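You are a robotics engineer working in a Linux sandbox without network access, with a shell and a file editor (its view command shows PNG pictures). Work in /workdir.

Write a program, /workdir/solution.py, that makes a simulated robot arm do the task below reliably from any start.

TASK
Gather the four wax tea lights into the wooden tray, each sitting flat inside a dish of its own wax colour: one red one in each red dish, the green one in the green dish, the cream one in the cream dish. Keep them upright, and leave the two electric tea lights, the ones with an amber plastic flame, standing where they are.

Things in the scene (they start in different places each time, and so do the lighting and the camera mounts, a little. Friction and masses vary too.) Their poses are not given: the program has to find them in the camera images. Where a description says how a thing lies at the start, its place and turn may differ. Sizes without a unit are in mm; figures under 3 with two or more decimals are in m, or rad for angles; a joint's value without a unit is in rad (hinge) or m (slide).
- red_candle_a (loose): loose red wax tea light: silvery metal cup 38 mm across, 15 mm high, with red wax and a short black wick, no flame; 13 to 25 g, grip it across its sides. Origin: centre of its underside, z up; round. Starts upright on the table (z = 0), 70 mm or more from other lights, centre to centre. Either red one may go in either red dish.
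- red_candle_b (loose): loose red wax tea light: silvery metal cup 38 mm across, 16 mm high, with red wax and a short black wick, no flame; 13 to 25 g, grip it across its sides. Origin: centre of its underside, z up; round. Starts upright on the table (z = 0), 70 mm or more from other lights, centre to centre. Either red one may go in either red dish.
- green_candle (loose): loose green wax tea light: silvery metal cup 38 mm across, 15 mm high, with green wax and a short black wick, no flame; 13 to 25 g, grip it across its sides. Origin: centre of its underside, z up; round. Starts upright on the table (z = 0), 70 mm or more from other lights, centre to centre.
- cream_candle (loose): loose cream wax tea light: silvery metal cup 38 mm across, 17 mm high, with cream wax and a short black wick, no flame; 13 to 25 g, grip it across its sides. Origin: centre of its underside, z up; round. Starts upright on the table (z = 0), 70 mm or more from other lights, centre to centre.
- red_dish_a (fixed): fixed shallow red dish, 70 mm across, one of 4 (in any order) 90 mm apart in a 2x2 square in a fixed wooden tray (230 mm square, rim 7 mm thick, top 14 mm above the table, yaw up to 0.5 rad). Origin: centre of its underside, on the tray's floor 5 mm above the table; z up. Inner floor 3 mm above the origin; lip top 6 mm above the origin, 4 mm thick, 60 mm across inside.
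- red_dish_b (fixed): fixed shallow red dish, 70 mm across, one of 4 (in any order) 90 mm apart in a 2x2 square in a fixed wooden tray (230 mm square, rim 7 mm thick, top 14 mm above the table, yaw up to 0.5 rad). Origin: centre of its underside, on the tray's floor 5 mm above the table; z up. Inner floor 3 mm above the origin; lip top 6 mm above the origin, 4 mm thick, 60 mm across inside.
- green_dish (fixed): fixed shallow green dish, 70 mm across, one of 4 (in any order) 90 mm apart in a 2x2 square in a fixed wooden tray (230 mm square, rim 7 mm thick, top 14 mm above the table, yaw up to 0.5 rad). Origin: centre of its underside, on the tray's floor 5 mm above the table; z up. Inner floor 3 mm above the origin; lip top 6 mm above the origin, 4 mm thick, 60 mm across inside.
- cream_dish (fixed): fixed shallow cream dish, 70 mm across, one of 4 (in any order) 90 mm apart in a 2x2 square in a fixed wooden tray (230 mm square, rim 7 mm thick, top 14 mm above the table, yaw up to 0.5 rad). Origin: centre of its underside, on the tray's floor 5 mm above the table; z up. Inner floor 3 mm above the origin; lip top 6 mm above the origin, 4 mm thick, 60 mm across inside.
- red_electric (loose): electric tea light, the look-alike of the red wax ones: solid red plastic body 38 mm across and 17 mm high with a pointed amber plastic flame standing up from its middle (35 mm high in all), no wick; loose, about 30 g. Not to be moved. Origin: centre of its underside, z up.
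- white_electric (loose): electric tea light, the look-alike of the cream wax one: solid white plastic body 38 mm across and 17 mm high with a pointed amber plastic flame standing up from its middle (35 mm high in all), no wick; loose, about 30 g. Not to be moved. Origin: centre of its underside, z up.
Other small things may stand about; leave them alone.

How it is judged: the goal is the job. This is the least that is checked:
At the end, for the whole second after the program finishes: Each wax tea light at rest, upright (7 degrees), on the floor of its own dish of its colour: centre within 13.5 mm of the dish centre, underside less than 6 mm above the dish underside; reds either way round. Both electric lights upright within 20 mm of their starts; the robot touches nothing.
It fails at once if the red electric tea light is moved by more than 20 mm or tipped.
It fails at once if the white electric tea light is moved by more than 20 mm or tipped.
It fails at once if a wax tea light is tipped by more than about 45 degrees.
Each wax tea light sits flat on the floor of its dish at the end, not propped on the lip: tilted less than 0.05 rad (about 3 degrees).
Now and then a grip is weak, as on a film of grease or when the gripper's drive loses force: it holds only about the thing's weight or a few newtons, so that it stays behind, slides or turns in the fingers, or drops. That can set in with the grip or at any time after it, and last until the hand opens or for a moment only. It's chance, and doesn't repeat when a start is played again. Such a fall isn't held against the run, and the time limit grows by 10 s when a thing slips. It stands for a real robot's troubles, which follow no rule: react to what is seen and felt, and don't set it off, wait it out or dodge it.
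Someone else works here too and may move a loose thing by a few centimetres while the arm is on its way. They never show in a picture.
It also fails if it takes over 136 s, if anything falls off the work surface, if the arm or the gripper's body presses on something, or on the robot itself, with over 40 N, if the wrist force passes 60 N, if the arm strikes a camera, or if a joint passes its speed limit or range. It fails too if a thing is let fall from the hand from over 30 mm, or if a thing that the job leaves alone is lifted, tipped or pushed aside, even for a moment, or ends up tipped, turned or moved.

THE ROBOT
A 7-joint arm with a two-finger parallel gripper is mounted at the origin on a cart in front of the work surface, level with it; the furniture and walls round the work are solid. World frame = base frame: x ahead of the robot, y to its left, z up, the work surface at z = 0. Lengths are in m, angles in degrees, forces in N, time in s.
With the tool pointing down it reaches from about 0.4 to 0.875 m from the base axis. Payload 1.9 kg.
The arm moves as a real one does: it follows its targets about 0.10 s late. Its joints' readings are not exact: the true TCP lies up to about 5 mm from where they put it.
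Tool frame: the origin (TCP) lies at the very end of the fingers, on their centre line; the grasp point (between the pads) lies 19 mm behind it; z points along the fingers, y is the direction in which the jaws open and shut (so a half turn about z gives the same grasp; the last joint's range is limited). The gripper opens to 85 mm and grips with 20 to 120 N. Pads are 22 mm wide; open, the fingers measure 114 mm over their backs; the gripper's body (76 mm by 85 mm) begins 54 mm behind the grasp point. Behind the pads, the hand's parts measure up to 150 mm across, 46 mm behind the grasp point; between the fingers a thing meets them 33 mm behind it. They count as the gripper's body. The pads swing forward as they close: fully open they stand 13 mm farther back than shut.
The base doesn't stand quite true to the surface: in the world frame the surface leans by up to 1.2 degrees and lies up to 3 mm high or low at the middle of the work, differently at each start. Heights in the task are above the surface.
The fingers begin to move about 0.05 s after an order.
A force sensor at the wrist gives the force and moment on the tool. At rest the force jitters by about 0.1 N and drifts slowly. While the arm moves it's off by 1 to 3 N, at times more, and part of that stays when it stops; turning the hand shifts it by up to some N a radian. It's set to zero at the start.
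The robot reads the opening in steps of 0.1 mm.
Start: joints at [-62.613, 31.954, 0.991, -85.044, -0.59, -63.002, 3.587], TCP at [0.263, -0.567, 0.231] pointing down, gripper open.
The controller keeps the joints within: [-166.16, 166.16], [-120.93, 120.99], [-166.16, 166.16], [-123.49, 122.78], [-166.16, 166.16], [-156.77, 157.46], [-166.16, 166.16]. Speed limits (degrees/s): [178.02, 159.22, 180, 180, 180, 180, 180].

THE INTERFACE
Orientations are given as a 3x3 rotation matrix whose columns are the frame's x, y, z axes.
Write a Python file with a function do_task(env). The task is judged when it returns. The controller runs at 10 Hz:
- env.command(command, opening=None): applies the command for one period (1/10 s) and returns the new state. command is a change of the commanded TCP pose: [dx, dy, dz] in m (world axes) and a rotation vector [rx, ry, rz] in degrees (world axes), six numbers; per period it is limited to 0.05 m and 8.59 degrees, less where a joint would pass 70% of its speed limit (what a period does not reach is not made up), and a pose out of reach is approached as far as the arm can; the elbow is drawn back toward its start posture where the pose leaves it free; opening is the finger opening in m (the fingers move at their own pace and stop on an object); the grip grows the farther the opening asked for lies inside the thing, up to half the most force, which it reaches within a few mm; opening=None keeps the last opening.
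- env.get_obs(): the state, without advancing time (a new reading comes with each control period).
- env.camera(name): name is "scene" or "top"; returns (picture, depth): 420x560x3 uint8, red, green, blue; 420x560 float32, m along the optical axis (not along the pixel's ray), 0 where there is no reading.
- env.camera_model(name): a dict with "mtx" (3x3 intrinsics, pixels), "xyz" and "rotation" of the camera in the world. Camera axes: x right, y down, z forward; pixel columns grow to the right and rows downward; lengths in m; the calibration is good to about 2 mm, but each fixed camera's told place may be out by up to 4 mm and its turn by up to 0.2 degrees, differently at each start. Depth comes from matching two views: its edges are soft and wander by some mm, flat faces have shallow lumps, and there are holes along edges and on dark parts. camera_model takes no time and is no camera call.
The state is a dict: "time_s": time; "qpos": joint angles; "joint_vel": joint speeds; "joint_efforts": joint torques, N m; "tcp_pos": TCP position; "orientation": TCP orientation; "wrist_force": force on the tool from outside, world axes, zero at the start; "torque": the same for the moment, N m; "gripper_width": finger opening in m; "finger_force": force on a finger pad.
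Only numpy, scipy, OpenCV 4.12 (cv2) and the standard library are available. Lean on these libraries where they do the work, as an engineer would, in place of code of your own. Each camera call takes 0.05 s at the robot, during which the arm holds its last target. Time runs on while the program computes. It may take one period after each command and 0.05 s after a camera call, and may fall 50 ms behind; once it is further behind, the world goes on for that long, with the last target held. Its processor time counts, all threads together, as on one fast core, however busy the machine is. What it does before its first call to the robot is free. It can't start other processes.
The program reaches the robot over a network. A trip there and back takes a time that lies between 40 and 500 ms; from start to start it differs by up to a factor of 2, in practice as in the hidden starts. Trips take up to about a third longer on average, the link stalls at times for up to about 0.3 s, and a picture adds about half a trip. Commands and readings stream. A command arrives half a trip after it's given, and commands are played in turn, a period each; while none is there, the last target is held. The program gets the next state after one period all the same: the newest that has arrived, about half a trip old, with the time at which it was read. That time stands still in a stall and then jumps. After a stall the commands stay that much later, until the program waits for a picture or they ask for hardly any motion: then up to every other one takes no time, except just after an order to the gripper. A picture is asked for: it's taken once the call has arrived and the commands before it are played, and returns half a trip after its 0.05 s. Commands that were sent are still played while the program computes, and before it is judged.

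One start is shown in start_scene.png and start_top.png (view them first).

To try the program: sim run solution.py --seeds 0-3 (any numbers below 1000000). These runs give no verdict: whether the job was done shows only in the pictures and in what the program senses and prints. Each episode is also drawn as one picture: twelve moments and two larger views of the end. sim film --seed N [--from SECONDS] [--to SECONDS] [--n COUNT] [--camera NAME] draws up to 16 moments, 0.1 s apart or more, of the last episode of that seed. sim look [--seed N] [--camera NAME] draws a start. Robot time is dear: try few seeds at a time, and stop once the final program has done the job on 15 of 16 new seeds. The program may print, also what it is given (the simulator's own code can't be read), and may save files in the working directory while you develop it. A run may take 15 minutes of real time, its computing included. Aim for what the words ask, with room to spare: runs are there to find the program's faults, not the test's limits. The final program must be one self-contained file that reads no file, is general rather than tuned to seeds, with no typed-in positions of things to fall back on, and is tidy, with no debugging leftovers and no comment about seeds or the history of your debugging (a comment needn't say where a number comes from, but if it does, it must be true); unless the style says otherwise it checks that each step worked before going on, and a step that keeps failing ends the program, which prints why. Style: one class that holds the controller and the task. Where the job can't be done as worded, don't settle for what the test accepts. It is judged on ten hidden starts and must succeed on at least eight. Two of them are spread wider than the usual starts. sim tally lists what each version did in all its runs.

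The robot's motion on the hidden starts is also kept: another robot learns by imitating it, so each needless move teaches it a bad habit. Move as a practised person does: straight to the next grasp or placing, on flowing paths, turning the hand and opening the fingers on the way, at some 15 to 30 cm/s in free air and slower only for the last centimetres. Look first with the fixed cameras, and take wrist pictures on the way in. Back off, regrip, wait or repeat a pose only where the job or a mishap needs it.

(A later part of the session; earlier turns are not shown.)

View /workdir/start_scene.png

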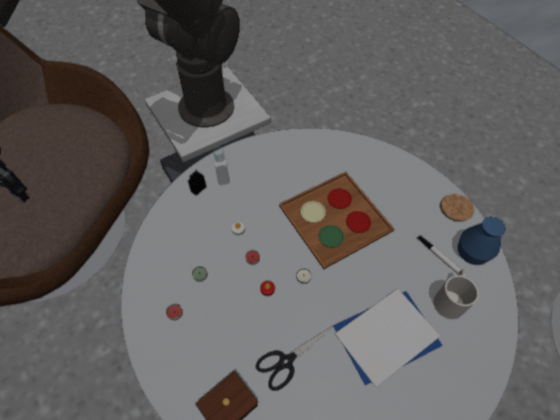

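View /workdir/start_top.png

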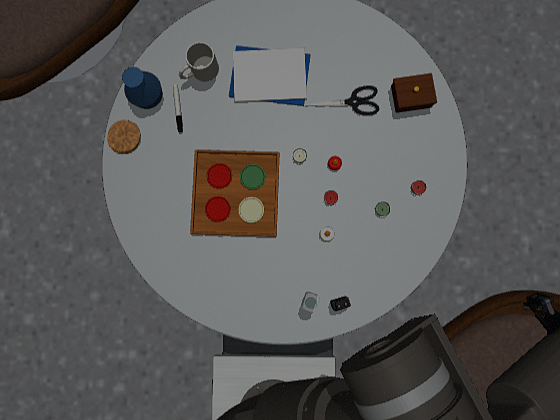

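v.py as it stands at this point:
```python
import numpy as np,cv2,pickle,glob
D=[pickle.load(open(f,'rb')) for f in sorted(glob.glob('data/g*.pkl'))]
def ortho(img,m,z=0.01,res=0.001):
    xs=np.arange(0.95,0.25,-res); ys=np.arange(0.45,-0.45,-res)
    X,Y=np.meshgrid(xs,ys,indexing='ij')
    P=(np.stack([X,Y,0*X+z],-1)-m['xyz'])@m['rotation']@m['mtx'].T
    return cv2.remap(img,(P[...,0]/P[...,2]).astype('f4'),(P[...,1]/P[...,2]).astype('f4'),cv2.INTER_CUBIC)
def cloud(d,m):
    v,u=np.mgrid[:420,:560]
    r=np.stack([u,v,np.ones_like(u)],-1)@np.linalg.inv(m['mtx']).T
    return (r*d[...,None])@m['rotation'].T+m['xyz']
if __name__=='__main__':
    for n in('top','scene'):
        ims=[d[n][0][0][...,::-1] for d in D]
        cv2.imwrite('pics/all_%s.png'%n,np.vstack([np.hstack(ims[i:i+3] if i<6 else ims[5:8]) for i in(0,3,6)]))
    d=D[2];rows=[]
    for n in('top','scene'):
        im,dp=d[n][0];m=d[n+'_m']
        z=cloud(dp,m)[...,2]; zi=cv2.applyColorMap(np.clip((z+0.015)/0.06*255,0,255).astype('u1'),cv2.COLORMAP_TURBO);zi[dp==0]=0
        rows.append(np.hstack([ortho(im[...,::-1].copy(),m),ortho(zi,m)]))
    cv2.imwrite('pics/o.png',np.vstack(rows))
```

```bash
cd /workdir; cat > per.py <<'E'
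import cv2
import numpy as np
from scipy import ndimage
cv2.setNumThreads(1)
WORK_MIDDLE=np.array([0.6,0.0])
MAP_CORNER=np.array([0.25,-0.55]); CELL=0.002; MAP_SHAPE=(340,550)
WAX=0.013
def ring(r0,r1,cell,size=None):
    n=int(round((size or r1)/cell)); r=np.hypot(*np.mgrid[-n:n+1,-n:n+1])*cell
    k=((r>=r0)&(r<=r1)).astype('f4'); return k/k.sum()
def cloud(depth,m):
    v,u=np.indices(depth.shape,dtype='f4')
    M=(m['rotation']@np.linalg.inv(m['mtx'])).astype('f4')
    return cv2.transform(np.dstack([u*depth,v*depth,depth]),np.c_[M,m['xyz']])
def fit(P,depth):
    Q=P[::3,::3][depth[::3,::3]>0].astype(float)
    Q=Q[(abs(Q[:,2])<.03)&(np.hypot(*(Q[:,:2]-WORK_MIDDLE).T)<.4)]
    A=np.c_[Q[:,:2]-WORK_MIDDLE,np.ones(len(Q))];w=np.ones(len(Q),bool)
    for t in(.01,.006,.004,.004,.004,.004):
        c=np.linalg.lstsq(A[w],Q[w,2],rcond=None)[0];w=abs(Q[:,2]-A@c)<t
    return c
def warp(img,m,plane,h,corner,cell,shape):
    z=plane[:2]@(corner-WORK_MIDDLE)+plane[2]+h
    B=np.array([[0,cell,corner[0]],[cell,0,corner[1]],[cell*plane[1],cell*plane[0],z]]);B[:,2]-=m['xyz']
    return cv2.warpPerspective(img,m['mtx']@m['rotation'].T@B,shape[::-1],flags=cv2.INTER_LINEAR|cv2.WARP_INVERSE_MAP)
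def patch(img,m,plane,h,xy,half):
    n=int(round(half/.001));return warp(img,m,plane,h,xy-n*.001,.001,(2*n+1,)*2)
def disc(img,m,plane,h,xy,R,search=.007):
    p=patch(img,m,plane,h,xy,R+.003+search)
    n=p.shape[0]//2;r=np.hypot(*np.mgrid[-n:n+1,-n:n+1])*.001
    col=np.median(p[(r<R-.006)&(r>.006)],0)
    D=np.linalg.norm(p-col,axis=2).astype('f4')
    scale=np.percentile(D[(r>R-.004)&(r<R+.006)],70)+4
    D=np.minimum(D/scale,1).astype('f4')
    k=ring(R-.0005,R+.0025,.001,R+.003)-ring(R-.007,R-.0025,.001,R+.003)
    s=cv2.matchTemplate(D,k,cv2.TM_CCORR)
    w=np.maximum(s-s.max()+.05,0)
    return xy+(np.array(ndimage.center_of_mass(w))-s.shape[0]//2)*.001,col,s.max()
def lights(img,depth,m,plane):
    P=cloud(depth,m);c=fit(P,depth)
    h=(P[...,2]-(P[...,:2]-WORK_MIDDLE)@c[:2]-c[2]).astype('f4');ok=(depth>0).astype('f4')
    h=cv2.blur(h*ok,(3,3))/np.maximum(cv2.blur(ok,(3,3)),1e-3)
    H=warp(h,m,plane,WAX,MAP_CORNER,CELL,MAP_SHAPE)
    Hc=np.clip(H,-.01,.04)
    inner=cv2.filter2D(Hc,-1,ring(0,.015,CELL));outer=cv2.filter2D(Hc,-1,ring(.025,.031,CELL))
    s=inner-outer
    pk=np.argwhere((s==cv2.dilate(s,np.ones((15,15))))&(s>.004)&(inner<.032)&(inner>.005)&(outer<.014)&(outer>-.004))
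    out=[]
    for ij in pk:
        xy0=MAP_CORNER+ij*CELL
        xy,col,q=disc(img,m,plane,WAX,xy0,.0185)
        p=patch(img,m,plane,.024,xy,.005).reshape(-1,3).mean(0)
        hp=patch(h,m,plane,WAX,xy,.031)
        sect=[]
        a=np.linspace(0,2*np.pi,12,endpoint=False)
        hb=cv2.blur(hp,(7,7))
        at=lambda r:hb[(31+r*np.cos(a)).round().astype(int),(31+r*np.sin(a)).round().astype(int)]
        step=np.sort(at(11)-at(27))
        out.append(dict(xy=xy,d=xy-xy0,col=col,q=q,mid=p,s=s[tuple(ij)],inner=inner[tuple(ij)],peak=patch(h,m,plane,.024,xy,.004).mean(),step=step[[1,3]]))
    return out,c
if __name__=='__main__':
    from v import D
    np.set_printoptions(precision=1,suppress=True,linewidth=200)
    for d in D:
        pl=np.mean([fit(cloud(d[n][0][1],d[n+'_m']),d[n][0][1]) for n in('top','scene')],0);pl[2]=0
        print()
        for n in('top','scene'):
            for l in lights(d[n][0][0].astype('f4'),d[n][0][1],d[n+'_m'],pl)[0]:
                print(n[:3],l['xy']*1e3,l['d']*1e3,l['col'].round(),l['mid'].round(),'q%.2f s%.1f in%.1f pk%.1f'%(l['q'],l['s']*1e3,l['inner']*1e3,l['peak']*1e3),l['step']*1e3)
E
python3 per.py
```

```text

top [275.5 -78.1] [-0.5  3.9] [83. 94. 90.] [107. 114. 107.] q0.17 s17.1 in29.9 pk74.9 [-38.6  -6.4]
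top [358.7 311.2] [ 6.7 -6.8] [113.  70.  39.] [97. 57. 25.] q0.26 s6.1 in5.1 pk7.5 [0.1 0.7]
top [ 397.5 -373.6] [3.5 6.4] [77. 92. 67.] [75. 90. 66.] q0.45 s8.8 in9.1 pk10.1 [6.5 7.7]
top [447.3 128.2] [-2.7  6.2] [106.  63.  28.] [112.  65.  30.] q0.33 s5.8 in7.4 pk5.5 [-1.4 -0.3]
top [ 484.3 -375. ] [ 2.3 -1. ] [161. 155. 135.] [118.  68.  12.] q0.67 s18.0 in18.0 pk25.1 [14.7 15.4]
top [501.8 -52. ] [1.8 2. ] [117.  36.  30.] [110.  37.  32.] q0.59 s9.8 in10.4 pk11.0 [8.1 8.7]
top [601.2 273.6] [-4.8 -2.4] [96. 56. 25.] [91. 53. 24.] q0.18 s4.5 in7.4 pk6.7 [-1.6  2.1]
top [644.4 -18.4] [-3.6 -0.4] [149. 139. 117.] [139. 130. 109.] q0.71 s8.7 in9.8 pk9.8 [7.2 7.4]
top [ 648.  -143.3] [-4.   0.7] [115.  41.  36.] [107.  43.  37.] q0.53 s6.1 in6.8 pk6.3 [4.7 5.1]
top [ 713.5 -121.7] [-0.5 -3.7] [127.  10.   1.] [118.  68.   0.] q0.56 s18.5 in18.3 pk24.5 [13.3 14. ]
top [736.1 446.8] [ 6.1 -3.2] [127.  88.  48.] [118.  82.  45.] q0.23 s8.3 in12.2 pk13.6 [-2.  -0.5]
top [747.3 396.6] [3.3 2.6] [130.  90.  49.] [121.  84.  46.] q0.28 s7.2 in13.1 pk12.3 [0.5 0.7]
top [799.8 269.1] [ 5.8 -2.9] [111. 110. 104.] [136. 133. 122.] q0.09 s7.0 in9.2 pk11.7 [0.3 2.6]
top [ 829.9 -241.3] [-4.1 -3.3] [28. 27. 27.] [40. 40. 39.] q0.23 s4.7 in8.9 pk9.7 [0.7 1.9]
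top [ 828.8 -207.4] [-5.2  0.6] [24. 23. 24.] [46. 47. 45.] q0.37 s5.4 in9.0 pk7.5 [1.4 2.4]
top [848.8 -56.5] [6.8 1.5] [143. 138. 127.] [144. 140. 128.] q0.15 s5.5 in9.8 pk10.5 [-0.4  0.5]
top [846.7 103.4] [2.7 3.4] [146. 141. 130.] [144. 140. 129.] q0.34 s5.2 in9.4 pk9.6 [-0.8  0.6]
top [849.6  65.4] [3.6 1.4] [144. 139. 128.] [144. 139. 128.] q0.21 s4.2 in10.6 pk11.7 [0.5 1.4]
top [857.5 282.3] [-0.5  0.3] [123. 123. 117.] [131. 128. 118.] q-0.04 s6.7 in7.3 pk11.6 [1.9 3.8]
top [ 859.4 -257.6] [-6.6  4.4] [86. 88. 86.] [35. 36. 35.] q0.14 s4.1 in7.0 pk7.1 [-2.5  0.8]
top [905.8 259.1] [-0.2 -4.9] [86. 84. 77.] [103. 103.  97.] q0.30 s16.5 in28.1 pk43.8 [-41.7  17.9]
sce [369.3 303.2] [ 5.3 -0.8] [114.  79.  54.] [108.  81.  63.] q0.26 s6.7 in5.4 pk7.0 [-1.4  0.2]
sce [392.2 254.7] [6.2 4.7] [119.  80.  53.] [110.  73.  48.] q0.17 s4.7 in6.8 pk6.0 [-2.3  1. ]
sce [400.6 326.3] [ 4.6 -5.7] [122. 103.  91.] [131. 121. 114.] q0.07 s6.7 in7.0 pk8.4 [0.  1.2]
sce [ 397.1 -380.2] [-2.9  1.8] [ 95. 106.  87.] [ 95. 105.  88.] q0.46 s9.5 in8.7 pk9.6 [4.1 5.5]
sce [437.7 157.7] [5.7 3.7] [119.  79.  52.] [105.  69.  46.] q0.14 s4.0 in6.5 pk7.8 [-1.   0.8]
sce [460.6 117.4] [ 2.6 -0.6] [111.  74.  49.] [110.  73.  48.] q0.30 s6.0 in7.9 pk7.6 [1.1 2. ]
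sce [ 490.  -379.8] [-2.   0.2] [163. 157. 144.] [145. 106.  63.] q0.50 s18.2 in18.9 pk24.1 [14.5 15.6]
sce [495.5 180.6] [-0.5  2.6] [54. 85. 55.] [55. 86. 55.] q0.24 s4.1 in10.6 pk12.0 [1.5 2.5]
sce [507.7 -56.8] [-2.3 -0.8] [125.  54.  51.] [127.  56.  52.] q0.57 s9.7 in9.7 pk10.2 [7.5 8.9]
sce [521.8 147. ] [1.8 5. ] [108.  72.  48.] [111.  73.  48.] q0.16 s4.1 in8.0 pk6.2 [-1.8  1. ]
sce [549.5 388.9] [-0.5 -1.1] [108.  71.  47.] [102.  74.  56.] q0.31 s4.3 in6.7 pk7.1 [-0.1  0.4]
sce [580.7 184.6] [-1.3  6.6] [115.  75.  49.] [116.  76.  50.] q0.31 s4.5 in8.5 pk6.9 [-0.6  0.8]
sce [591.8 302.6] [-4.2 -1.4] [108.  72.  47.] [107.  71.  46.] q0.18 s4.7 in7.7 pk6.6 [1.4 1.4]
sce [639.  204.4] [-1.  -5.6] [109.  72.  48.] [106.  70.  45.] q0.29 s5.6 in8.3 pk6.9 [0.4 1.8]
sce [652.5 -24.4] [ 0.5 -0.4] [159. 152. 137.] [156. 148. 134.] q0.68 s8.9 in8.8 pk8.5 [8.4 8.5]
sce [ 654.2 -147.1] [-1.8  0.9] [125.  60.  56.] [125.  60.  55.] q0.55 s7.0 in7.0 pk6.5 [6.1 6.4]
sce [713.8 430.9] [ 1.8 -1.1] [141. 109.  77.] [142. 110.  81.] q0.27 s8.0 in12.5 pk10.8 [0.4 0.7]
sce [ 718.5 -125.8] [2.5 2.2] [128.  38.  28.] [142.  89.  39.] q0.50 s18.5 in18.4 pk25.5 [14.3 14.4]
sce [746.3 442.3] [-5.7  0.3] [139. 107.  76.] [135. 104.  74.] q0.24 s9.9 in13.1 pk11.8 [-1.1 -0.3]
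sce [753.6 392.8] [-4.4 -1.2] [139. 106.  75.] [138. 106.  75.] q0.23 s6.3 in14.6 pk14.9 [0.2 1.4]
sce [785.5 261. ] [-6.5 -5. ] [109. 108. 105.] [59. 59. 58.] q0.20 s7.8 in9.5 pk12.2 [1.5 3.2]
sce [824.1 276.4] [-1.9  6.4] [144. 142. 138.] [140. 140. 138.] q0.06 s5.7 in8.0 pk2.0 [0.8 1.4]
sce [ 842.8 -244. ] [ 0.8 -0. ] [53. 53. 53.] [42. 41. 42.] q0.17 s4.4 in7.6 pk9.4 [0.9 2.3]
sce [ 840.  -215.3] [-2.   0.7] [34. 33. 34.] [71. 71. 70.] q0.40 s4.2 in7.7 pk5.7 [0.7 2.4]
sce [854.6  72.7] [6.6 0.7] [157. 152. 145.] [158. 154. 147.] q0.19 s4.8 in10.6 pk10.7 [-0.2  0.3]
sce [846.1 278.8] [-1.9  6.8] [144. 141. 137.] [140. 140. 138.] q0.06 s6.0 in7.8 pk0.1 [-0.3  0.2]
sce [862.  -66.7] [6.  1.3] [157. 153. 147.] [158. 154. 147.] q0.32 s5.6 in10.4 pk11.5 [0.1 1.6]
sce [886.3  99.1] [ 0.3 -4.9] [155. 151. 144.] [157. 152. 145.] q0.20 s4.6 in10.9 pk12.1 [0.8 1.5]

top [285.8 -90.4] [ 5.8 -0.4] [109. 115. 116.] [62. 72. 73.] q0.14 s16.0 in29.7 pk39.4 [-65.4 -12.6]
top [424.4 333.1] [4.4 1.1] [98. 64. 31.] [81. 52. 26.] q0.33 s5.6 in7.1 pk6.9 [-0.6  1.7]
top [436.3 214.6] [4.3 0.6] [106.  69.  34.] [108.  70.  35.] q0.15 s4.9 in7.9 pk6.6 [0.1 1.9]
top [ 435.5 -261. ] [-2.5 -1. ] [143.  35.  26.] [125.  70.   3.] q0.53 s18.0 in20.6 pk25.8 [13.4 14.1]
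top [441.4 131.8] [-0.6  1.8] [106.  67.  33.] [108.  70.  34.] q0.29 s6.4 in8.1 pk7.4 [2.8 3.4]
top [ 518.6 -246.1] [2.6 3.9] [80. 98. 77.] [77. 92. 73.] q0.46 s8.1 in9.7 pk9.6 [5.9 6.2]
top [ 520.5 -380.5] [-3.5 -2.5] [164. 160. 149.] [122.  71.  11.] q0.57 s17.6 in18.3 pk21.4 [11.6 13. ]
top [537.9 142.6] [-0.1  4.6] [103.  66.  33.] [103.  67.  35.] q0.17 s4.5 in7.4 pk6.1 [-0.3  1.4]
top [ 578.7 -321.7] [2.7 0.3] [118.  44.  41.] [104.  42.  38.] q0.50 s6.6 in7.3 pk7.2 [5.1 5.2]
top [589.4 -18.5] [-0.6  1.5] [119.  38.  35.] [112.  39.  36.] q0.54 s9.1 in9.8 pk9.3 [7.9 8.1]
top [ 613.6 -207.3] [-2.4 -1.3] [152. 145. 130.] [145. 139. 125.] q0.74 s10.3 in10.0 pk10.2 [8.5 8.7]
top [619.  149.6] [1.  5.6] [107.  69.  34.] [105.  68.  34.] q0.18 s4.5 in7.7 pk6.4 [-0.   0.7]
top [642.1 149.7] [-3.9  3.7] [104.  68.  34.] [96. 61. 30.] q0.30 s5.2 in6.4 pk4.6 [-1.1 -0.1]
top [639.4 226.6] [-6.6 -1.4] [101.  67.  34.] [90. 57. 28.] q0.11 s4.1 in5.8 pk6.9 [-2.2 -0.6]
top [712.9 390.2] [ 4.9 -3.8] [112.  79.  50.] [115.  81.  52.] q0.24 s7.8 in15.0 pk15.0 [1.  1.1]
top [736.3 441.6] [-1.7 -2.4] [110.  77.  49.] [112.  79.  50.] q0.25 s9.1 in12.6 pk14.1 [-0.1  1. ]
top [761.6 411.3] [-2.4  1.3] [107.  75.  47.] [115.  82.  52.] q0.25 s6.2 in11.4 pk12.3 [-0.9  0.5]
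top [774.8 267.1] [-1.2  1.1] [14. 14. 14.] [57. 59. 61.] q0.29 s6.1 in5.7 pk8.0 [-0.8  0.6]
top [ 802.8 -233.8] [2.8 2.2] [102. 106. 109.] [76. 79. 82.] q0.06 s4.1 in5.4 pk9.1 [-0.1  1.6]
top [ 832.3 -215.9] [-5.7 -1.9] [25. 25. 26.] [53. 55. 57.] q0.36 s5.0 in7.3 pk6.7 [2.  2.8]
top [848.9  96.4] [ 0.9 -3.6] [157. 160. 148.] [154. 157. 145.] q0.35 s4.5 in7.7 pk7.5 [0.  0.7]
top [857.5 -69.8] [1.5 2.2] [154. 156. 145.] [154. 157. 145.] q0.33 s5.0 in10.8 pk11.4 [-0.2  0.1]
top [857.5 283. ] [1.5 7. ] [125. 126. 127.] [122. 126. 129.] q0.12 s6.6 in6.2 pk5.2 [-2.   0.3]
top [922.3 254. ] [ 4.3 -6. ] [123. 125. 125.] [128. 128. 127.] q0.08 s19.2 in30.0 pk56.5 [-17.5  -0. ]
top [924.4  99.8] [-3.6 -4.2] [156. 159. 147.] [154. 157. 146.] q0.19 s4.3 in11.1 pk11.6 [0.5 1.2]
sce [ 437.  -256.9] [1.  1.1] [124.  39.  30.] [125.  77.  33.] q0.50 s18.4 in18.6 pk25.2 [14.1 14.9]
sce [448.4 128. ] [0.4 0. ] [95. 66. 45.] [85. 60. 40.] q0.32 s5.0 in8.0 pk8.3 [-0.9 -0.2]
sce [492.4 338.4] [ 0.4 -5.6] [97. 70. 48.] [90. 72. 58.] q0.13 s4.7 in8.2 pk11.2 [-1.6  0.9]
sce [ 514.8 -245.1] [-3.2 -1.1] [ 92. 106.  90.] [ 92. 106.  90.] q0.51 s8.2 in9.2 pk8.8 [5.5 6.1]
sce [ 521.5 -378.3] [-2.5  1.7] [159. 157. 150.] [132. 100.  63.] q0.56 s18.7 in18.4 pk23.9 [14.7 15.2]
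sce [569.3 136.7] [-0.7  4.7] [98. 71. 48.] [105.  74.  50.] q0.14 s4.0 in7.2 pk5.1 [0.2 1.2]
sce [ 580.2 -320.3] [-1.8 -0.3] [120.  58.  56.] [118.  58.  56.] q0.55 s8.7 in9.0 pk8.9 [7.4 7.5]
sce [591.6 -17.9] [1.6 2.1] [118.  52.  50.] [119.  52.  50.] q0.54 s8.0 in7.9 pk7.5 [6.3 6.8]
sce [ 617.2 -206.5] [ 1.2 -0.5] [152. 147. 138.] [148. 143. 134.] q0.75 s8.9 in9.5 pk9.3 [7.5 8.1]
sce [631.8 348.4] [ 3.8 -5.6] [96. 68. 46.] [86. 64. 48.] q0.29 s5.2 in7.7 pk8.8 [0.4 1.3]
sce [713.  390.3] [-5.   6.3] [114.  88.  66.] [119.  91.  68.] q0.23 s6.2 in14.1 pk14.5 [0.4 1. ]
sce [725.4 436.2] [ 5.4 -1.8] [111.  84.  63.] [111.  86.  66.] q0.29 s9.9 in13.1 pk13.5 [0.1 1.2]
sce [757.  429.8] [-1.  -4.2] [115.  90.  69.] [121.  93.  70.] q0.24 s9.4 in12.3 pk13.5 [-1.3 -0.3]
sce [792.6 260.9] [-1.4  0.9] [87. 89. 89.] [91. 92. 93.] q0.15 s6.9 in7.3 pk8.3 [3.7 4.4]
sce [ 816.9 -267.9] [ 0.9 -1.9] [91. 93. 97.] [125. 128. 131.] q0.21 s4.2 in6.0 pk4.1 [-0.9  3. ]
sce [ 842.  -254.6] [ 2.  -4.6] [56. 57. 59.] [66. 68. 70.] q0.20 s4.7 in7.2 pk7.4 [1.2 2.5]
sce [856.8 -68.4] [6.8 1.6] [156. 157. 151.] [157. 159. 152.] q0.27 s5.1 in9.8 pk10.0 [-1.6  0. ]
sce [853.1 277. ] [3.1 7. ] [133. 134. 133.] [133. 136. 139.] q0.13 s6.8 in7.8 pk1.6 [-2.8  0.8]
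sce [894.5 -66.4] [-1.5  5.6] [161. 163. 156.] [163. 164. 157.] q0.21 s4.1 in10.9 pk11.6 [-0.   0.9]

top [409.2  26.3] [3.2 0.3] [108.  67.  33.] [115.  73.  37.] q0.33 s5.0 in6.5 pk4.9 [-0.9  1.1]
top [ 419.4 -224.5] [-2.6 -0.5] [128.  18.   6.] [124.  76.   0.] q0.52 s16.5 in16.9 pk22.7 [13.1 14.3]
top [431.   67.1] [ 5.  -0.9] [113.  71.  36.] [115.  73.  37.] q0.18 s4.4 in8.3 pk8.7 [-1.9  0.5]
top [ 457.5 -294.5] [-2.5  1.5] [117.  44.  40.] [104.  43.  39.] q0.53 s8.6 in8.3 pk8.5 [6.4 6.7]
top [ 498.  -204.6] [ 2.  -0.6] [116.  37.  33.] [107.  37.  34.] q0.52 s7.9 in7.7 pk7.7 [6.5 7.3]
top [ 515.5 -392.3] [-0.5 -2.3] [146. 140. 123.] [138. 132. 116.] q0.71 s9.1 in9.2 pk8.5 [7.9 8.2]
top [532.5 190.9] [-5.5 -3.1] [109.  68.  34.] [92. 58. 29.] q0.20 s4.2 in7.6 pk7.2 [-0.1  0.7]
top [586.9 -67.1] [-1.1  2.9] [107.  67.  33.] [104.  65.  33.] q0.33 s4.7 in6.0 pk4.5 [-0.5  0.4]
top [ 601.5 -132.5] [-2.5  1.5] [159. 156. 143.] [128.  76.  10.] q0.69 s18.8 in19.3 pk25.5 [12.  15.7]
top [623.9  -0.9] [-6.1  5.1] [112.  71.  36.] [105.  66.  33.] q0.15 s4.8 in8.9 pk9.3 [-0.7  0.2]
top [679.2 -47.9] [-0.8  0.1] [79. 97. 74.] [76. 93. 72.] q0.43 s8.7 in9.2 pk9.4 [7.6 8. ]
top [682.2 111.7] [-5.8  1.7] [108.  71.  36.] [94. 59. 29.] q0.30 s7.3 in8.7 pk7.6 [0.8 1.6]
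top [712.9 399.6] [ 2.9 -4.4] [107.  78.  48.] [105.  76.  46.] q0.21 s6.1 in12.5 pk13.2 [0.1 0.8]
top [747.  389.4] [-5.   1.4] [108.  79.  48.] [109.  80.  49.] q0.26 s6.8 in13.9 pk14.4 [0.  0.9]
top [759.1 439. ] [-2.9 -1. ] [97. 70. 42.] [94. 69. 41.] q0.24 s10.8 in15.0 pk16.8 [0.4 2.6]
top [818.4 280.4] [-1.6  6.4] [124. 128. 127.] [121. 125. 125.] q0.06 s7.3 in8.8 pk5.1 [-1.3  0.9]
top [ 836.2 -214.2] [-3.8 -4.2] [25. 24. 25.] [58. 60. 61.] q0.37 s4.1 in7.8 pk5.6 [0.5 0.7]
top [854.2 100.5] [-1.8 -3.5] [156. 156. 139.] [154. 153. 137.] q0.35 s5.6 in11.0 pk12.2 [0.1 1.1]
top [862.2 -65.3] [0.2 0.7] [159. 158. 142.] [159. 158. 142.] q0.33 s4.9 in10.1 pk11.2 [-1.8  0. ]
top [862.  284.1] [-6.   6.1] [122. 124. 120.] [124. 127. 125.] q0.07 s6.5 in7.4 pk7.1 [-0.5  1.3]
top [900.8 -60.5] [ 6.8 -0.5] [158. 157. 141.] [157. 157. 141.] q0.21 s4.9 in13.0 pk14.3 [1.3 1.9]
top [930.7 259.8] [ 2.7 -4.2] [120. 126. 126.] [125. 129. 127.] q0.07 s19.8 in25.7 pk28.2 [-6.6 -4.2]
sce [399.1  32.4] [3.1 0.4] [117.  89.  70.] [102.  81.  68.] q0.28 s6.9 in9.9 pk11.0 [1.6 2.4]
sce [ 407.4 -219.4] [-0.6  0.6] [129.  58.  55.] [135.  92.  59.] q0.52 s19.1 in19.3 pk26.2 [14.6 15.7]
sce [449.5 132.7] [ 5.5 -3.3] [115.  85.  66.] [110.  89.  77.] q0.12 s4.3 in7.7 pk9.4 [0.5 0.7]
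sce [ 446.5 -291.5] [-1.5  0.5] [126.  74.  73.] [126.  75.  74.] q0.55 s6.8 in6.4 pk6.3 [5.2 6.5]
sce [ 487.5 -200.9] [-2.5  1.1] [126.  70.  70.] [125.  70.  69.] q0.58 s7.3 in7.5 pk8.0 [5.  6.1]
sce [493.8 212.3] [-4.2 -5.7] [110.  81.  62.] [99. 78. 65.] q0.26 s5.1 in7.7 pk7.4 [-1.   1.2]
sce [ 506.5 -389.5] [ 0.5 -1.5] [156. 152. 144.] [155. 151. 142.] q0.73 s9.5 in9.6 pk9.9 [7.7 8.7]
sce [581.1 -63.6] [-2.9  0.4] [119.  89.  68.] [122.  90.  70.] q0.27 s5.1 in8.6 pk6.2 [-1.  -0.4]
sce [ 591.1 -126.8] [-0.9  1.2] [162. 157. 150.] [141. 112.  83.] q0.44 s18.3 in18.8 pk25.5 [14.6 14.6]
sce [596.9 158.8] [-3.1 -5.2] [115.  85.  64.] [105.  77.  59.] q0.15 s4.5 in7.5 pk8.8 [-0.5  0.4]
sce [595.2 -27.9] [-6.8  6.1] [118.  88.  67.] [121.  89.  68.] q0.18 s4.2 in8.6 pk6.9 [-2.2  1.2]
sce [627.7  31.1] [-6.3  5.1] [120.  88.  67.] [121.  89.  66.] q0.15 s4.2 in7.4 pk5.6 [-0.2  0.4]
sce [665.8 -42.4] [-2.2  3.6] [102. 114. 100.] [101. 113.  99.] q0.53 s7.9 in7.3 pk6.9 [3.9 7.2]
sce [679.4 113.2] [ 1.4 -4.8] [117.  88.  67.] [115.  85.  65.] q0.30 s6.6 in8.6 pk8.6 [0.7 2. ]
sce [708.4 445.8] [ 2.4 -4.2] [126. 101.  78.] [131. 108.  86.] q0.18 s9.8 in15.7 pk15.7 [0.3 0.9]
sce [716.7 399.9] [-3.3  5.9] [122.  97.  75.] [121.  97.  74.] q0.29 s8.6 in16.8 pk16.9 [1.3 2.7]
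sce [728.9 454.1] [ 0.9 -1.9] [121.  96.  73.] [120.  97.  76.] q0.26 s9.6 in13.9 pk12.8 [-1.5  0.4]
sce [758.4 433.5] [-3.6 -0.5] [118.  94.  71.] [111.  87.  67.] q0.21 s7.6 in13.4 pk12.6 [-0.4  0.4]
sce [779.6 268.8] [-6.4 -3.2] [92. 93. 95.] [62. 63. 65.] q0.23 s7.6 in10.0 pk10.3 [2.8 4.3]
sce [ 812.3 -265.9] [4.3 2.1] [87. 90. 92.] [128. 132. 136.] q0.29 s4.1 in5.0 pk1.8 [-3.6  1.2]
sce [821.4 284.9] [3.4 6.9] [142. 144. 146.] [141. 144. 147.] q0.10 s7.3 in9.8 pk2.0 [-0.2  0.3]
sce [ 830.3 -187.2] [2.3 0.8] [128. 129. 130.] [105. 105. 105.] q0.13 s4.4 in6.8 pk8.9 [1.5 2.4]
sce [ 832.  -212.8] [-0.  -4.8] [57. 58. 61.] [81. 83. 86.] q0.39 s4.4 in7.5 pk5.3 [1.  2.1]
sce [850.9 -63. ] [6.9 1. ] [168. 167. 159.] [169. 169. 161.] q0.29 s4.6 in10.1 pk10.4 [-0.   0.9]
sce [845.9 104.3] [ 1.9 -1.7] [166. 166. 159.] [167. 167. 159.] q0.31 s4.8 in10.0 pk10.8 [-1.   0.3]
sce [850.   60.9] [4.  0.9] [166. 165. 158.] [166. 166. 158.] q0.20 s4.7 in11.7 pk12.6 [0.7 1.3]
sce [852.4  24.6] [2.4 2.6] [165. 165. 157.] [165. 165. 157.] q0.21 s4.0 in11.5 pk11.9 [0.3 1. ]
sce [ 860.2 -260.5] [-1.8  1.5] [72. 74. 76.] [136. 140. 144.] q0.36 s4.2 in5.3 pk2.5 [-3.6 -0.6]
sce [926.6 108. ] [-1.4 -4. ] [166. 165. 157.] [165. 164. 156.] q0.23 s4.1 in10.2 pk11.3 [-1.5  0.2]

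top [272.7 -83.1] [-5.3  4.9] [131. 135. 134.] [137. 140. 139.] q0.09 s20.8 in30.5 pk47.8 [2.  6.1]
top [343.7 142. ] [ 1.7 -4. ] [118.  75.  34.] [116.  74.  34.] q0.25 s5.5 in7.4 pk6.6 [-0.1  1.3]
top [411.1 298.7] [ 5.1 -1.3] [117.  74.  34.] [110.  70.  32.] q0.17 s4.3 in5.7 pk3.8 [-0.4  0.2]
top [ 413.5 -191.5] [ 1.5 -1.5] [169. 164. 148.] [126.  74.  11.] q0.74 s18.3 in18.4 pk25.2 [14.9 16.1]
top [424.6 106.4] [2.6 6.4] [119.  76.  35.] [119.  75.  35.] q0.20 s4.6 in6.6 pk5.4 [-1.7 -0.7]
top [ 445.4 -133.2] [-2.6  4.8] [158. 150. 131.] [144. 137. 119.] q0.58 s10.1 in10.9 pk10.7 [7.4 8.3]
top [470.2 -37.7] [0.2 2.3] [ 83. 101.  76.] [76. 91. 70.] q0.40 s7.8 in7.7 pk7.4 [6.2 6.4]
top [ 510.2 -388. ] [-1.8 -2. ] [126.   4.   0.] [123.  72.   0.] q0.50 s20.2 in21.8 pk29.0 [15.3 16. ]
top [ 555.6 -252.9] [-4.4  3.1] [121.  38.  33.] [115.  39.  34.] q0.51 s7.8 in7.5 pk7.4 [5.  6.1]
top [ 651.1 -200.3] [-0.9 -0.3] [119.  44.  39.] [112.  46.  41.] q0.47 s7.2 in6.7 pk6.4 [4.6 5.9]
< truncated lines 159-230 >
... pk6.7 [-0.2  0.1]
sce [660.3 263.8] [-1.7  1.8] [122.  92.  70.] [104.  78.  62.] q0.32 s4.3 in6.7 pk7.6 [-2.2 -2.1]
sce [678.9 -30.8] [-1.1  3.2] [134.  70.  71.] [136.  72.  72.] q0.56 s9.5 in9.8 pk8.9 [7.6 8.5]
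sce [719.4 395. ] [3.4 3. ] [133. 107.  80.] [131. 106.  79.] q0.24 s6.3 in14.3 pk14.9 [0.3 0.8]
sce [745.6 443.5] [-2.4  1.5] [129. 103.  75.] [129. 103.  75.] q0.22 s9.0 in13.5 pk12.6 [-0.6  0.8]
sce [764.4 263.3] [-1.6 -2.7] [68. 68. 71.] [100. 101. 105.] q0.27 s6.4 in7.8 pk9.9 [1.9 2.2]
sce [810.  276.7] [-4.   6.7] [149. 149. 151.] [148. 150. 155.] q0.13 s6.1 in8.3 pk-0.3 [-1.4  0.3]
sce [ 838.9 -215. ] [ 0.9 -1. ] [51. 51. 54.] [83. 85. 87.] q0.41 s4.9 in8.2 pk6.0 [2.2 3.7]
sce [847.1 285. ] [-0.9  7. ] [149. 150. 153.] [149. 151. 156.] q0.19 s5.6 in8.7 pk2.1 [-1.8  0.3]
sce [856.3  44.3] [6.3 0.3] [160. 157. 154.] [161. 157. 154.] q0.19 s4.6 in10.7 pk11.3 [-0.   0.8]
sce [858.8 -65.1] [6.8 0.9] [160. 157. 155.] [160. 157. 156.] q0.26 s4.8 in9.8 pk11.1 [-0.9  0.2]
sce [858.5  -1. ] [6.5 1. ] [160. 157. 154.] [160. 157. 154.] q0.20 s4.2 in11.1 pk12.1 [0.3 0.6]
sce [854.   99.3] [ 2.  -2.7] [160. 157. 154.] [160. 157. 155.] q0.33 s6.2 in10.7 pk11.4 [0.3 1.5]
sce [897.8 106. ] [-0.2 -6. ] [160. 156. 154.] [158. 155. 152.] q0.08 s4.4 in11.0 pk12.2 [-0.1  0.5]
sce [927.7 -63.4] [-0.3  6.6] [160. 157. 155.] [160. 157. 156.] q0.19 s4.5 in11.1 pk11.9 [-0.3  0.4]

top [365.8 109.1] [3.8 3.1] [113.  72.  34.] [113.  72.  35.] q0.33 s4.4 in5.5 pk3.3 [-2.1 -0.5]
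top [448.5 292.9] [ 0.5 -5.1] [117.  74.  35.] [97. 61. 29.] q0.33 s5.7 in7.5 pk7.4 [-0.2  1.2]
top [ 458.1 -135.6] [-1.9 -1.6] [137. 139. 140.] [116.  71.  13.] q0.56 s18.8 in19.5 pk25.7 [13.5 14.5]
top [482.7 279.4] [-5.3 -6.6] [118.  75.  37.] [94. 58. 27.] q0.15 s4.1 in8.0 pk6.5 [-1.7 -0.1]
top [ 494.  -267.2] [2.  2.8] [125.  38.  34.] [118.  40.  36.] q0.52 s8.9 in8.9 pk8.3 [7.8 8.2]
top [504.2  47.1] [4.2 5.1] [117.  75.  37.] [122.  77.  39.] q0.18 s4.3 in7.6 pk7.4 [-2.6  0.8]
top [ 549.  -307.3] [ 1.  -1.3] [ 83. 104.  79.] [76. 94. 71.] q0.52 s7.8 in8.2 pk8.1 [4.6 6.2]
top [548.5  28.5] [-3.5 -1.5] [121.  80.  39.] [126.  80.  39.] q0.28 s6.0 in8.0 pk6.8 [0.3 1.2]
top [ 573.5 -124.1] [-0.5  1.9] [136.  16.   6.] [116.  69.   0.] q0.54 s17.7 in17.6 pk24.6 [13.6 14.7]
top [ 617.2 -206.3] [-0.8 -0.3] [138. 139. 134.] [130. 132. 126.] q0.68 s8.8 in10.3 pk10.1 [5.7 8. ]
top [629.   -6.7] [ 1.  -0.7] [125.  46.  41.] [113.  46.  40.] q0.53 s6.7 in6.4 pk6.5 [5.1 5.2]
top [622.1 186.5] [-5.9  4.5] [126.  84.  41.] [119.  75.  36.] q0.14 s5.1 in7.5 pk6.3 [0.4 1.4]
top [631.  211.8] [-1.  -6.2] [119.  81.  40.] [105.  66.  31.] q0.31 s4.4 in6.6 pk5.5 [-2.  -0.5]
top [704.8 407.3] [0.8 3.3] [119.  86.  50.] [116.  83.  48.] q0.25 s6.8 in14.5 pk15.8 [0.2 1. ]
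top [740.7 389.6] [6.7 1.6] [122.  88.  51.] [115.  83.  48.] q0.24 s5.9 in12.9 pk12.8 [-1.3  0.2]
top [747.3 441.1] [-2.7 -2.9] [121.  87.  50.] [119.  86.  49.] q0.25 s9.8 in13.3 pk14.5 [0.5 0.9]
top [773.3 269.8] [-4.7  3.8] [27. 27. 27.] [56. 58. 58.] q0.29 s7.5 in8.1 pk6.8 [-0.   0.7]
top [845.6  99.6] [ 1.6 -6.4] [137. 139. 140.] [137. 139. 140.] q0.33 s4.9 in9.0 pk10.6 [-1.3 -1. ]
top [850.4  63.4] [2.4 1.4] [137. 139. 140.] [137. 139. 140.] q0.15 s4.1 in11.3 pk12.4 [0.5 1.5]
top [858.6 279.2] [2.6 1.2] [124. 125. 123.] [128. 131. 129.] q0.06 s6.0 in6.4 pk10.6 [1.3 2.2]
top [914.2 255.2] [ 2.2 -6.8] [127. 130. 129.] [118. 120. 117.] q0.11 s16.0 in26.6 pk34.1 [-46.8   8.6]
sce [363.8 106.6] [ 3.8 -1.4] [118.  87.  66.] [102.  80.  66.] q0.29 s4.4 in6.6 pk8.7 [0.  0.1]
sce [382.1 154.1] [ 6.1 -3.9] [112.  83.  63.] [112.  91.  78.] q0.14 s4.0 in8.1 pk10.0 [-1.5  1.3]
sce [416.6 228.1] [ 4.6 -1.9] [112.  82.  60.] [102.  80.  67.] q0.14 s4.6 in7.6 pk9.6 [0.2 2.2]
sce [ 455.9 -137.9] [-2.1  0.1] [147. 144. 145.] [135. 105.  77.] q0.21 s18.0 in18.9 pk25.6 [13.6 15.1]
sce [ 493.5 -270.8] [-0.5  1.2] [130.  67.  66.] [130.  68.  66.] q0.55 s8.7 in9.2 pk8.1 [7.8 8.5]
sce [516.3 262.3] [-3.7 -5.7] [125.  90.  65.] [105.  77.  57.] q0.13 s4.8 in9.7 pk9.9 [0.2 2.1]
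sce [ 543.4 -310.9] [-4.6 -0.9] [104. 116. 100.] [105. 117. 101.] q0.46 s9.6 in10.7 pk9.3 [7.1 7.8]
sce [546.2  27.3] [-3.8  3.3] [125.  91.  68.] [132.  95.  70.] q0.30 s4.7 in7.6 pk5.0 [-1.9  0.2]
sce [ 571.  -125.1] [-1.  -1.1] [134.  58.  54.] [132.  87.  56.] q0.55 s18.1 in18.8 pk25.6 [13.2 15.3]
sce [600.2 129.6] [-3.8  1.6] [122.  91.  68.] [133.  96.  69.] q0.08 s4.5 in6.9 pk5.0 [-0.   1.5]
sce [ 618.9 -209.6] [-1.1 -1.6] [150. 149. 145.] [147. 146. 142.] q0.63 s9.2 in9.7 pk8.9 [8.3 8.5]
sce [619.2 188.2] [-6.8  6.2] [120.  87.  65.] [132.  95.  69.] q0.15 s4.5 in8.3 pk6.5 [-0.9 -0.6]
sce [627.8  -7.1] [-0.2 -1.1] [129.  72.  70.] [129.  71.  69.] q0.50 s8.0 in8.9 pk9.6 [5.1 6.2]
sce [635.7 206.9] [-0.3 -3.1] [116.  86.  65.] [116.  83.  62.] q0.26 s4.8 in7.7 pk6.9 [-0.8  0.1]
sce [700.5 412.2] [2.5 2.2] [127. 100.  75.] [133. 104.  77.] q0.26 s6.3 in13.5 pk13.2 [-0.   0.3]
sce [713.6 441.6] [-2.4 -4.4] [132. 103.  77.] [129. 102.  78.] q0.28 s10.7 in14.6 pk15.8 [0.8 1.2]
sce [755.6 407.1] [-2.4  1.1] [125.  97.  72.] [121.  94.  70.] q0.24 s7.3 in14.5 pk15.9 [0.4 0.8]
sce [758.5 262.7] [-3.5 -1.3] [60. 61. 61.] [93. 94. 95.] q0.28 s6.6 in6.8 pk6.5 [3.  4.2]
sce [803.1 276.7] [1.1 6.7] [143. 144. 144.] [144. 146. 147.] q0.20 s5.7 in7.5 pk0.7 [0.  1.4]
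sce [ 833.3 -216.4] [ 1.3 -2.4] [45. 45. 46.] [80. 80. 82.] q0.41 s4.6 in7.4 pk5.4 [2.2 3.9]
sce [847.2 282.7] [5.2 6.7] [142. 143. 143.] [143. 145. 147.] q0.16 s5.7 in8.5 pk2.4 [-2.2  0.7]
sce [847.3  97.6] [1.3 1.6] [152. 151. 152.] [152. 151. 152.] q0.37 s4.6 in9.8 pk9.5 [-1.3  0.8]
sce [854.3 -66.5] [ 6.3 -2.5] [151. 150. 152.] [151. 150. 152.] q0.30 s4.7 in9.7 pk10.5 [-1.1  0.7]
sce [878.8 103.2] [ 0.8 -6.8] [151. 150. 152.] [151. 150. 152.] q0.14 s4.3 in10.3 pk11.8 [0.1 0.7]
sce [921.8 101.6] [-2.2 -4.4] [151. 150. 152.] [151. 150. 152.] q0.18 s4.0 in11.5 pk12.0 [0.8 1. ]

top [275.9 -77.3] [-4.1  2.7] [86. 88. 87.] [104. 105. 104.] q-0.02 s17.2 in30.4 pk55.6 [3.3 4.2]
top [400.5 168.3] [-1.5  2.3] [113.  69.  30.] [112.  69.  30.] q0.32 s6.5 in8.1 pk6.4 [0.8 2.1]
top [422.  262.4] [4.  2.4] [109.  67.  29.] [112.  69.  30.] q0.18 s4.9 in7.6 pk6.6 [0.6 2. ]
top [432.5 322.1] [ 6.5 -3.9] [110.  68.  30.] [109.  67.  28.] q0.18 s4.9 in7.5 pk7.7 [-0.9  0.7]
top [477.6 359.3] [-4.4 -6.7] [116.  72.  31.] [88. 53. 23.] q0.14 s4.1 in5.7 pk7.0 [-3.3 -1.1]
top [ 497.4 -328.3] [-0.6 -2.3] [139. 142. 147.] [113.  65.  12.] q0.50 s18.6 in20.3 pk25.6 [12.8 14.8]
top [ 501.8 -232.4] [ 1.8 -0.4] [ 88. 105.  78.] [81. 97. 73.] q0.46 s8.2 in8.3 pk8.3 [6.5 7. ]
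top [ 535.  -171.1] [-1.   2.9] [142. 143. 136.] [134. 136. 127.] q0.66 s9.6 in9.6 pk8.5 [7.4 9.2]
top [534.6 344. ] [-1.4 -4. ] [105.  65.  27.] [82. 50. 21.] q0.17 s5.3 in7.3 pk7.9 [0.9 1.4]
top [550.8 133.8] [2.8 5.8] [112.  70.  31.] [118.  73.  32.] q0.17 s4.5 in7.5 pk5.9 [-0.7  1.3]
top [ 599.  -119.7] [-1.  -3.7] [141.  24.  10.] [121.  69.   1.] q0.53 s17.8 in17.2 pk24.2 [10.6 13.1]
top [595.6 125. ] [-6.4 -1. ] [109.  67.  30.] [103.  63.  28.] q0.32 s5.2 in6.9 pk5.9 [-1.5  1.1]
top [ 657.3 -279.2] [3.3 0.8] [129.  44.  39.] [119.  45.  39.] q0.53 s6.6 in5.7 pk4.7 [4.8 5.3]
top [ 673.8 -185.7] [ 1.8 -1.7] [131.  39.  34.] [126.  40.  35.] q0.52 s7.6 in7.8 pk7.3 [6.4 7.3]
top [742.  386.8] [4.  0.8] [139. 100.  57.] [140. 106.  61.] q0.25 s6.9 in14.4 pk15.6 [0.4 0.6]
top [751.2 438.7] [-0.8 -3.3] [141. 106.  60.] [134.  99.  56.] q0.24 s9.2 in12.7 pk14.6 [-0.9  1.7]
top [805.8 268.2] [-2.2 -1.8] [134. 134. 127.] [137. 137. 136.] q0.03 s6.8 in6.0 pk10.5 [1.8 3.6]
top [848.3  98.1] [ 0.3 -3.9] [141. 143. 143.] [140. 142. 141.] q0.36 s7.0 in11.0 pk12.8 [1.2 1.6]
top [853.2  46.3] [3.2 6.3] [140. 143. 145.] [140. 142. 145.] q0.19 s4.9 in11.7 pk11.1 [1.5 1.7]
top [858.9 -64. ] [2.9 6. ] [140. 143. 143.] [140. 143. 141.] q0.31 s5.0 in9.6 pk10.1 [0.  1.1]
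top [864.5 277.5] [6.5 1.5] [129. 129. 123.] [130. 130. 125.] q0.09 s7.5 in7.1 pk10.7 [3.4 3.8]
top [911.6 257.3] [-0.4 -0.7] [116. 116. 111.] [119. 117. 111.] q0.17 s17.6 in28.5 pk51.0 [-21.2   6.7]
top [928.8 -63. ] [2.8 5. ] [140. 142. 142.] [140. 142. 140.] q0.21 s4.9 in11.8 pk12.5 [0.3 0.8]
top [925.6 101.1] [-2.4 -2.9] [140. 142. 141.] [140. 142. 139.] q0.21 s4.5 in11.1 pk10.8 [-0.4  0.5]
sce [406.1 197.4] [ 6.1 -2.6] [109.  77.  50.] [106.  84.  69.] q0.13 s4.6 in6.9 pk9.4 [0.2 0.6]
sce [402.6 163.1] [0.6 1.1] [110.  77.  51.] [90. 64. 46.] q0.31 s5.2 in7.0 pk6.9 [1.1 1.4]
sce [423.6 266.8] [ 5.6 -1.2] [111.  77.  51.] [94. 69. 52.] q0.13 s4.6 in6.6 pk8.4 [0.3 1.1]
sce [443.6 363.4] [ 5.6 -4.6] [119.  93.  76.] [108.  83.  67.] q0.24 s8.8 in7.6 pk10.9 [-0.9  0.9]
sce [466.9 149.2] [0.9 5.2] [117.  80.  53.] [118.  81.  52.] q0.16 s5.0 in7.5 pk6.4 [-1.4  0.9]
sce [ 499.4 -330.9] [-2.6 -0.9] [152. 151. 154.] [132.  98.  63.] q0.34 s18.2 in18.3 pk24.0 [14.4 15.2]
sce [ 505.5 -231.7] [1.5 0.3] [103. 116.  97.] [103. 116.  97.] q0.47 s8.3 in8.9 pk8.8 [6.6 7.3]
sce [ 539.5 -174.3] [-0.5  1.7] [154. 154. 148.] [153. 153. 147.] q0.61 s9.4 in9.4 pk8.1 [6.4 8.7]
sce [595.4 122.8] [-2.6  2.8] [116.  80.  53.] [123.  84.  55.] q0.28 s6.0 in8.7 pk6.6 [0.9 1.1]
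sce [ 600.1 -119.7] [-1.9 -1.7] [138.  38.  32.] [131.  78.  34.] q0.56 s19.8 in20.3 pk25.9 [15.1 15.8]
sce [646.5 318.2] [ 2.5 -5.8] [114.  79.  51.] [98. 67. 44.] q0.28 s6.9 in8.8 pk10.7 [0.3 1.4]
sce [ 660.7 -281.4] [-1.3  0.6] [135.  64.  60.] [134.  65.  62.] q0.54 s7.3 in8.5 pk8.4 [6.4 6.5]
sce [ 676.5 -186.4] [-1.5  1.6] [134.  57.  54.] [132.  57.  55.] q0.56 s8.4 in8.9 pk8.2 [6.8 7.7]
sce [717.4 436.6] [ 3.4 -1.4] [147. 116.  85.] [144. 115.  87.] q0.24 s10.2 in14.8 pk14.2 [-0.5  1. ]
sce [720.8 389.4] [-3.2  5.4] [144. 113.  82.] [145. 114.  83.] q0.23 s7.2 in14.7 pk14.4 [-0.5  0.2]
sce [752.4 437.7] [4.4 1.7] [151. 120.  88.] [151. 121.  89.] q0.22 s9.1 in14.7 pk12.5 [-0.3  0.5]
sce [789.5 262.2] [-4.5 -1.8] [106. 104. 103.] [79. 78. 79.] q0.16 s7.4 in8.4 pk10.2 [2.7 3.1]
sce [ 818.  -269.9] [4.  2.1] [101. 101. 103.] [122. 122. 125.] q0.23 s4.7 in6.0 pk4.5 [-3.8  2.2]
sce [ 839.  -216.6] [ 1.  -2.6] [36. 35. 36.] [82. 82. 84.] q0.41 s5.3 in10.2 pk7.1 [1.8 4.1]
sce [849.5 269.3] [ 1.5 -0.7] [144. 143. 141.] [151. 151. 151.] q0.08 s5.6 in7.0 pk6.5 [1.6 3.2]
sce [856.5  32. ] [ 4.5 -2. ] [156. 156. 157.] [156. 156. 157.] q0.20 s4.9 in11.8 pk12.1 [0.8 1.6]
sce [853.2  95.3] [-2.8 -2.7] [156. 156. 155.] [156. 156. 155.] q0.32 s4.3 in10.1 pk10.4 [-0.4 -0.1]
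sce [862.4 -67.3] [-3.6  6.7] [155. 156. 155.] [155. 156. 156.] q0.37 s4.2 in9.1 pk8.9 [-1.9 -0.5]

top [ 414.9 -288.5] [-1.1 -0.5] [131. 131. 131.] [99. 58.  8.] q0.50 s17.9 in18.4 pk26.0 [14.7 15.1]
top [443.  161.7] [3.  3.7] [88. 54. 24.] [91. 56. 26.] q0.32 s4.5 in5.7 pk5.1 [-1.9 -1.5]
top [ 486.5 -154.8] [-1.5 -0.8] [125.  21.  12.] [102.  60.   1.] q0.54 s19.4 in19.9 pk26.4 [15.6 16.4]
top [497.5 356.9] [ 1.5 -1.1] [87. 53. 22.] [66. 40. 17.] q0.33 s5.8 in7.0 pk6.4 [-0.7  0.4]
top [ 540.7 -301.2] [-3.3  2.8] [107.  37.  33.] [97. 38. 35.] q0.50 s7.3 in8.4 pk6.5 [6.4 6.7]
top [562.3 131. ] [2.3 5. ] [90. 56. 26.] [95. 59. 28.] q0.17 s4.4 in8.2 pk7.2 [-1.5  1.3]
top [ 587.2 -409.2] [-0.8 -3.2] [72. 88. 68.] [69. 85. 65.] q0.51 s8.8 in9.2 pk8.0 [6.1 6.8]
top [ 598.1 -119.2] [2.1 0.8] [107.  32.  29.] [98. 31. 29.] q0.52 s9.8 in8.7 pk9.0 [8.2 8.5]
top [622.5 -32. ] [ 0.5 -2. ] [133. 131. 117.] [125. 121. 107.] q0.74 s10.2 in9.1 pk9.3 [9.1 9.4]
top [636.5 107.2] [-5.5  3.2] [90. 56. 25.] [86. 53. 24.] q0.31 s4.7 in7.5 pk6.0 [-0.8  0.4]
top [648.2 317.2] [-5.8 -6.8] [90. 56. 25.] [66. 39. 16.] q0.15 s4.3 in6.0 pk5.8 [-1.6 -0.7]
top [723.9 447.5] [ 1.9 -2.5] [102.  74.  44.] [99. 72. 43.] q0.25 s9.1 in12.6 pk14.1 [-0.6  0.1]
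top [723.8 391.6] [-0.2  3.6] [103.  74.  44.] [101.  73.  44.] q0.29 s7.2 in13.8 pk15.1 [0.7 1.1]
top [763.6 406.9] [-2.4  0.9] [100.  73.  44.] [103.  75.  45.] q0.23 s6.1 in13.7 pk13.7 [0.  0.7]
top [795.5 270. ] [1.5 0. ] [89. 91. 88.] [117. 116. 113.] q0.06 s6.3 in6.7 pk11.5 [3.1 4.2]
top [818.  275.3] [-2.   1.3] [113. 115. 112.] [118. 119. 117.] q0.00 s6.4 in6.5 pk9.6 [2.  3.3]
top [ 835.1 -212.8] [-4.9 -2.8] [20. 19. 21.] [52. 54. 55.] q0.39 s5.3 in7.9 pk8.3 [0.3 1.3]
top [852.3 100.9] [ 6.3 -3.1] [133. 133. 132.] [133. 132. 132.] q0.35 s4.8 in7.4 pk8.4 [-0.8  0.6]
top [856.2  11.9] [6.2 1.9] [133. 133. 132.] [133. 133. 132.] q0.20 s4.3 in10.3 pk11.6 [0.9 1. ]
top [862.5 -64.8] [-5.5  3.2] [133. 133. 132.] [133. 133. 132.] q0.34 s4.9 in10.1 pk11.1 [-0.2  0.6]
top [ 865.6 -261.3] [-4.4  2.7] [59. 61. 62.] [40. 42. 44.] q0.24 s5.2 in7.3 pk8.7 [-0.9  1.3]
top [929.6 263.4] [ 1.6 -2.6] [114. 119. 120.] [112. 117. 118.] q0.10 s18.2 in27.8 pk4.2 [-6.5 -0.3]
sce [ 407.4 -285.5] [-0.6 -1.5] [154. 150. 147.] [132. 102.  74.] q0.21 s18.4 in19.5 pk25.4 [13.1 15.3]
sce [439.8 160.9] [ 3.8 -1.1] [103.  77.  61.] [90. 71. 61.] q0.29 s7.2 in8.5 pk9.9 [0.7 3.2]
sce [478.1 303.6] [ 6.1 -2.4] [103.  81.  69.] [97. 81. 72.] q0.16 s5.8 in7.7 pk11.2 [-0.1  2.8]
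sce [ 479.9 -150.8] [-2.1  3.2] [131.  51.  49.] [129.  85.  51.] q0.60 s17.7 in17.3 pk23.3 [12.9 14.6]
sce [495.7 356.7] [-4.3 -3.3] [98. 73. 56.] [90. 70. 57.] q0.31 s4.8 in5.5 pk7.6 [-1.6 -0.3]
sce [ 535.1 -299.9] [-0.9  0.1] [128.  70.  68.] [128.  71.  69.] q0.53 s7.6 in7.2 pk7.1 [5.4 6.4]
sce [ 581.9 -407.9] [-0.1  0.1] [101. 114.  98.] [100. 113.  97.] q0.45 s7.6 in8.3 pk8.6 [5.8 6.4]
sce [ 591.9 -116.3] [-2.1  1.7] [129.  65.  64.] [129.  65.  64.] q0.58 s9.2 in9.4 pk9.7 [7.2 7.8]
sce [599.5 328.9] [-0.5 -5.1] [110.  87.  72.] [93. 76. 66.] q0.15 s4.8 in8.8 pk10.4 [-0.3 -0.1]
sce [619.5 -31. ] [1.5 1. ] [159. 155. 145.] [157. 153. 144.] q0.66 s9.9 in10.1 pk9.9 [8.7 8.7]
sce [638.6 104.7] [2.6 2.7] [103.  75.  56.] [105.  76.  56.] q0.30 s4.1 in5.8 pk3.5 [-2.8 -0.3]
sce [666.1 219.1] [-5.9  3.1] [106.  76.  56.] [108.  78.  58.] q0.15 s4.5 in7.6 pk5.2 [-0.3  0.2]
sce [679.2 252.4] [-4.8  0.4] [107.  80.  62.] [111.  83.  65.] q0.14 s4.1 in7.6 pk6.2 [-1.3  0.3]
sce [693.3 299.8] [ 1.3 -4.2] [111.  89.  75.] [98. 81. 72.] q0.30 s4.5 in6.8 pk8.3 [-1.6 -0. ]
sce [718.1 394.8] [6.1 0.8] [126. 102.  79.] [126. 101.  77.] q0.24 s7.1 in14.1 pk15.0 [-0.5  0.1]
sce [716.9 438.6] [-3.1 -3.4] [129. 103.  78.] [127. 101.  78.] q0.27 s8.9 in12.8 pk11.3 [-0.2  0.3]
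sce [759.6 427.8] [ 1.6 -6.2] [129. 103.  78.] [130. 104.  79.] q0.26 s8.4 in12.8 pk13.4 [-0.4 -0. ]
sce [785.2 263.7] [-4.8 -4.3] [92. 92. 94.] [66. 66. 67.] q0.19 s7.4 in8.1 pk11.4 [1.2 2.4]
sce [ 834.8 -214.5] [ 2.8 -2.5] [45. 45. 47.] [83. 84. 86.] q0.41 s4.3 in7.6 pk4.5 [0.5 1.6]
sce [841.4 284.8] [-2.6  6.8] [142. 144. 145.] [141. 144. 147.] q0.26 s6.3 in8.3 pk1.6 [-1.8  0.6]
sce [854.  54.] [ 2. -2.] [163. 161. 162.] [163. 161. 161.] q0.18 s4.2 in10.7 pk11.3 [0.4 1.2]
sce [849.3  99.9] [-2.7 -6.1] [162. 161. 161.] [163. 161. 161.] q0.34 s5.5 in10.3 pk10.2 [0.1 0.5]
sce [857.1 -65. ] [3.1 3. ] [162. 161. 161.] [163. 161. 161.] q0.37 s6.0 in11.7 pk11.8 [0.9 2. ]
```

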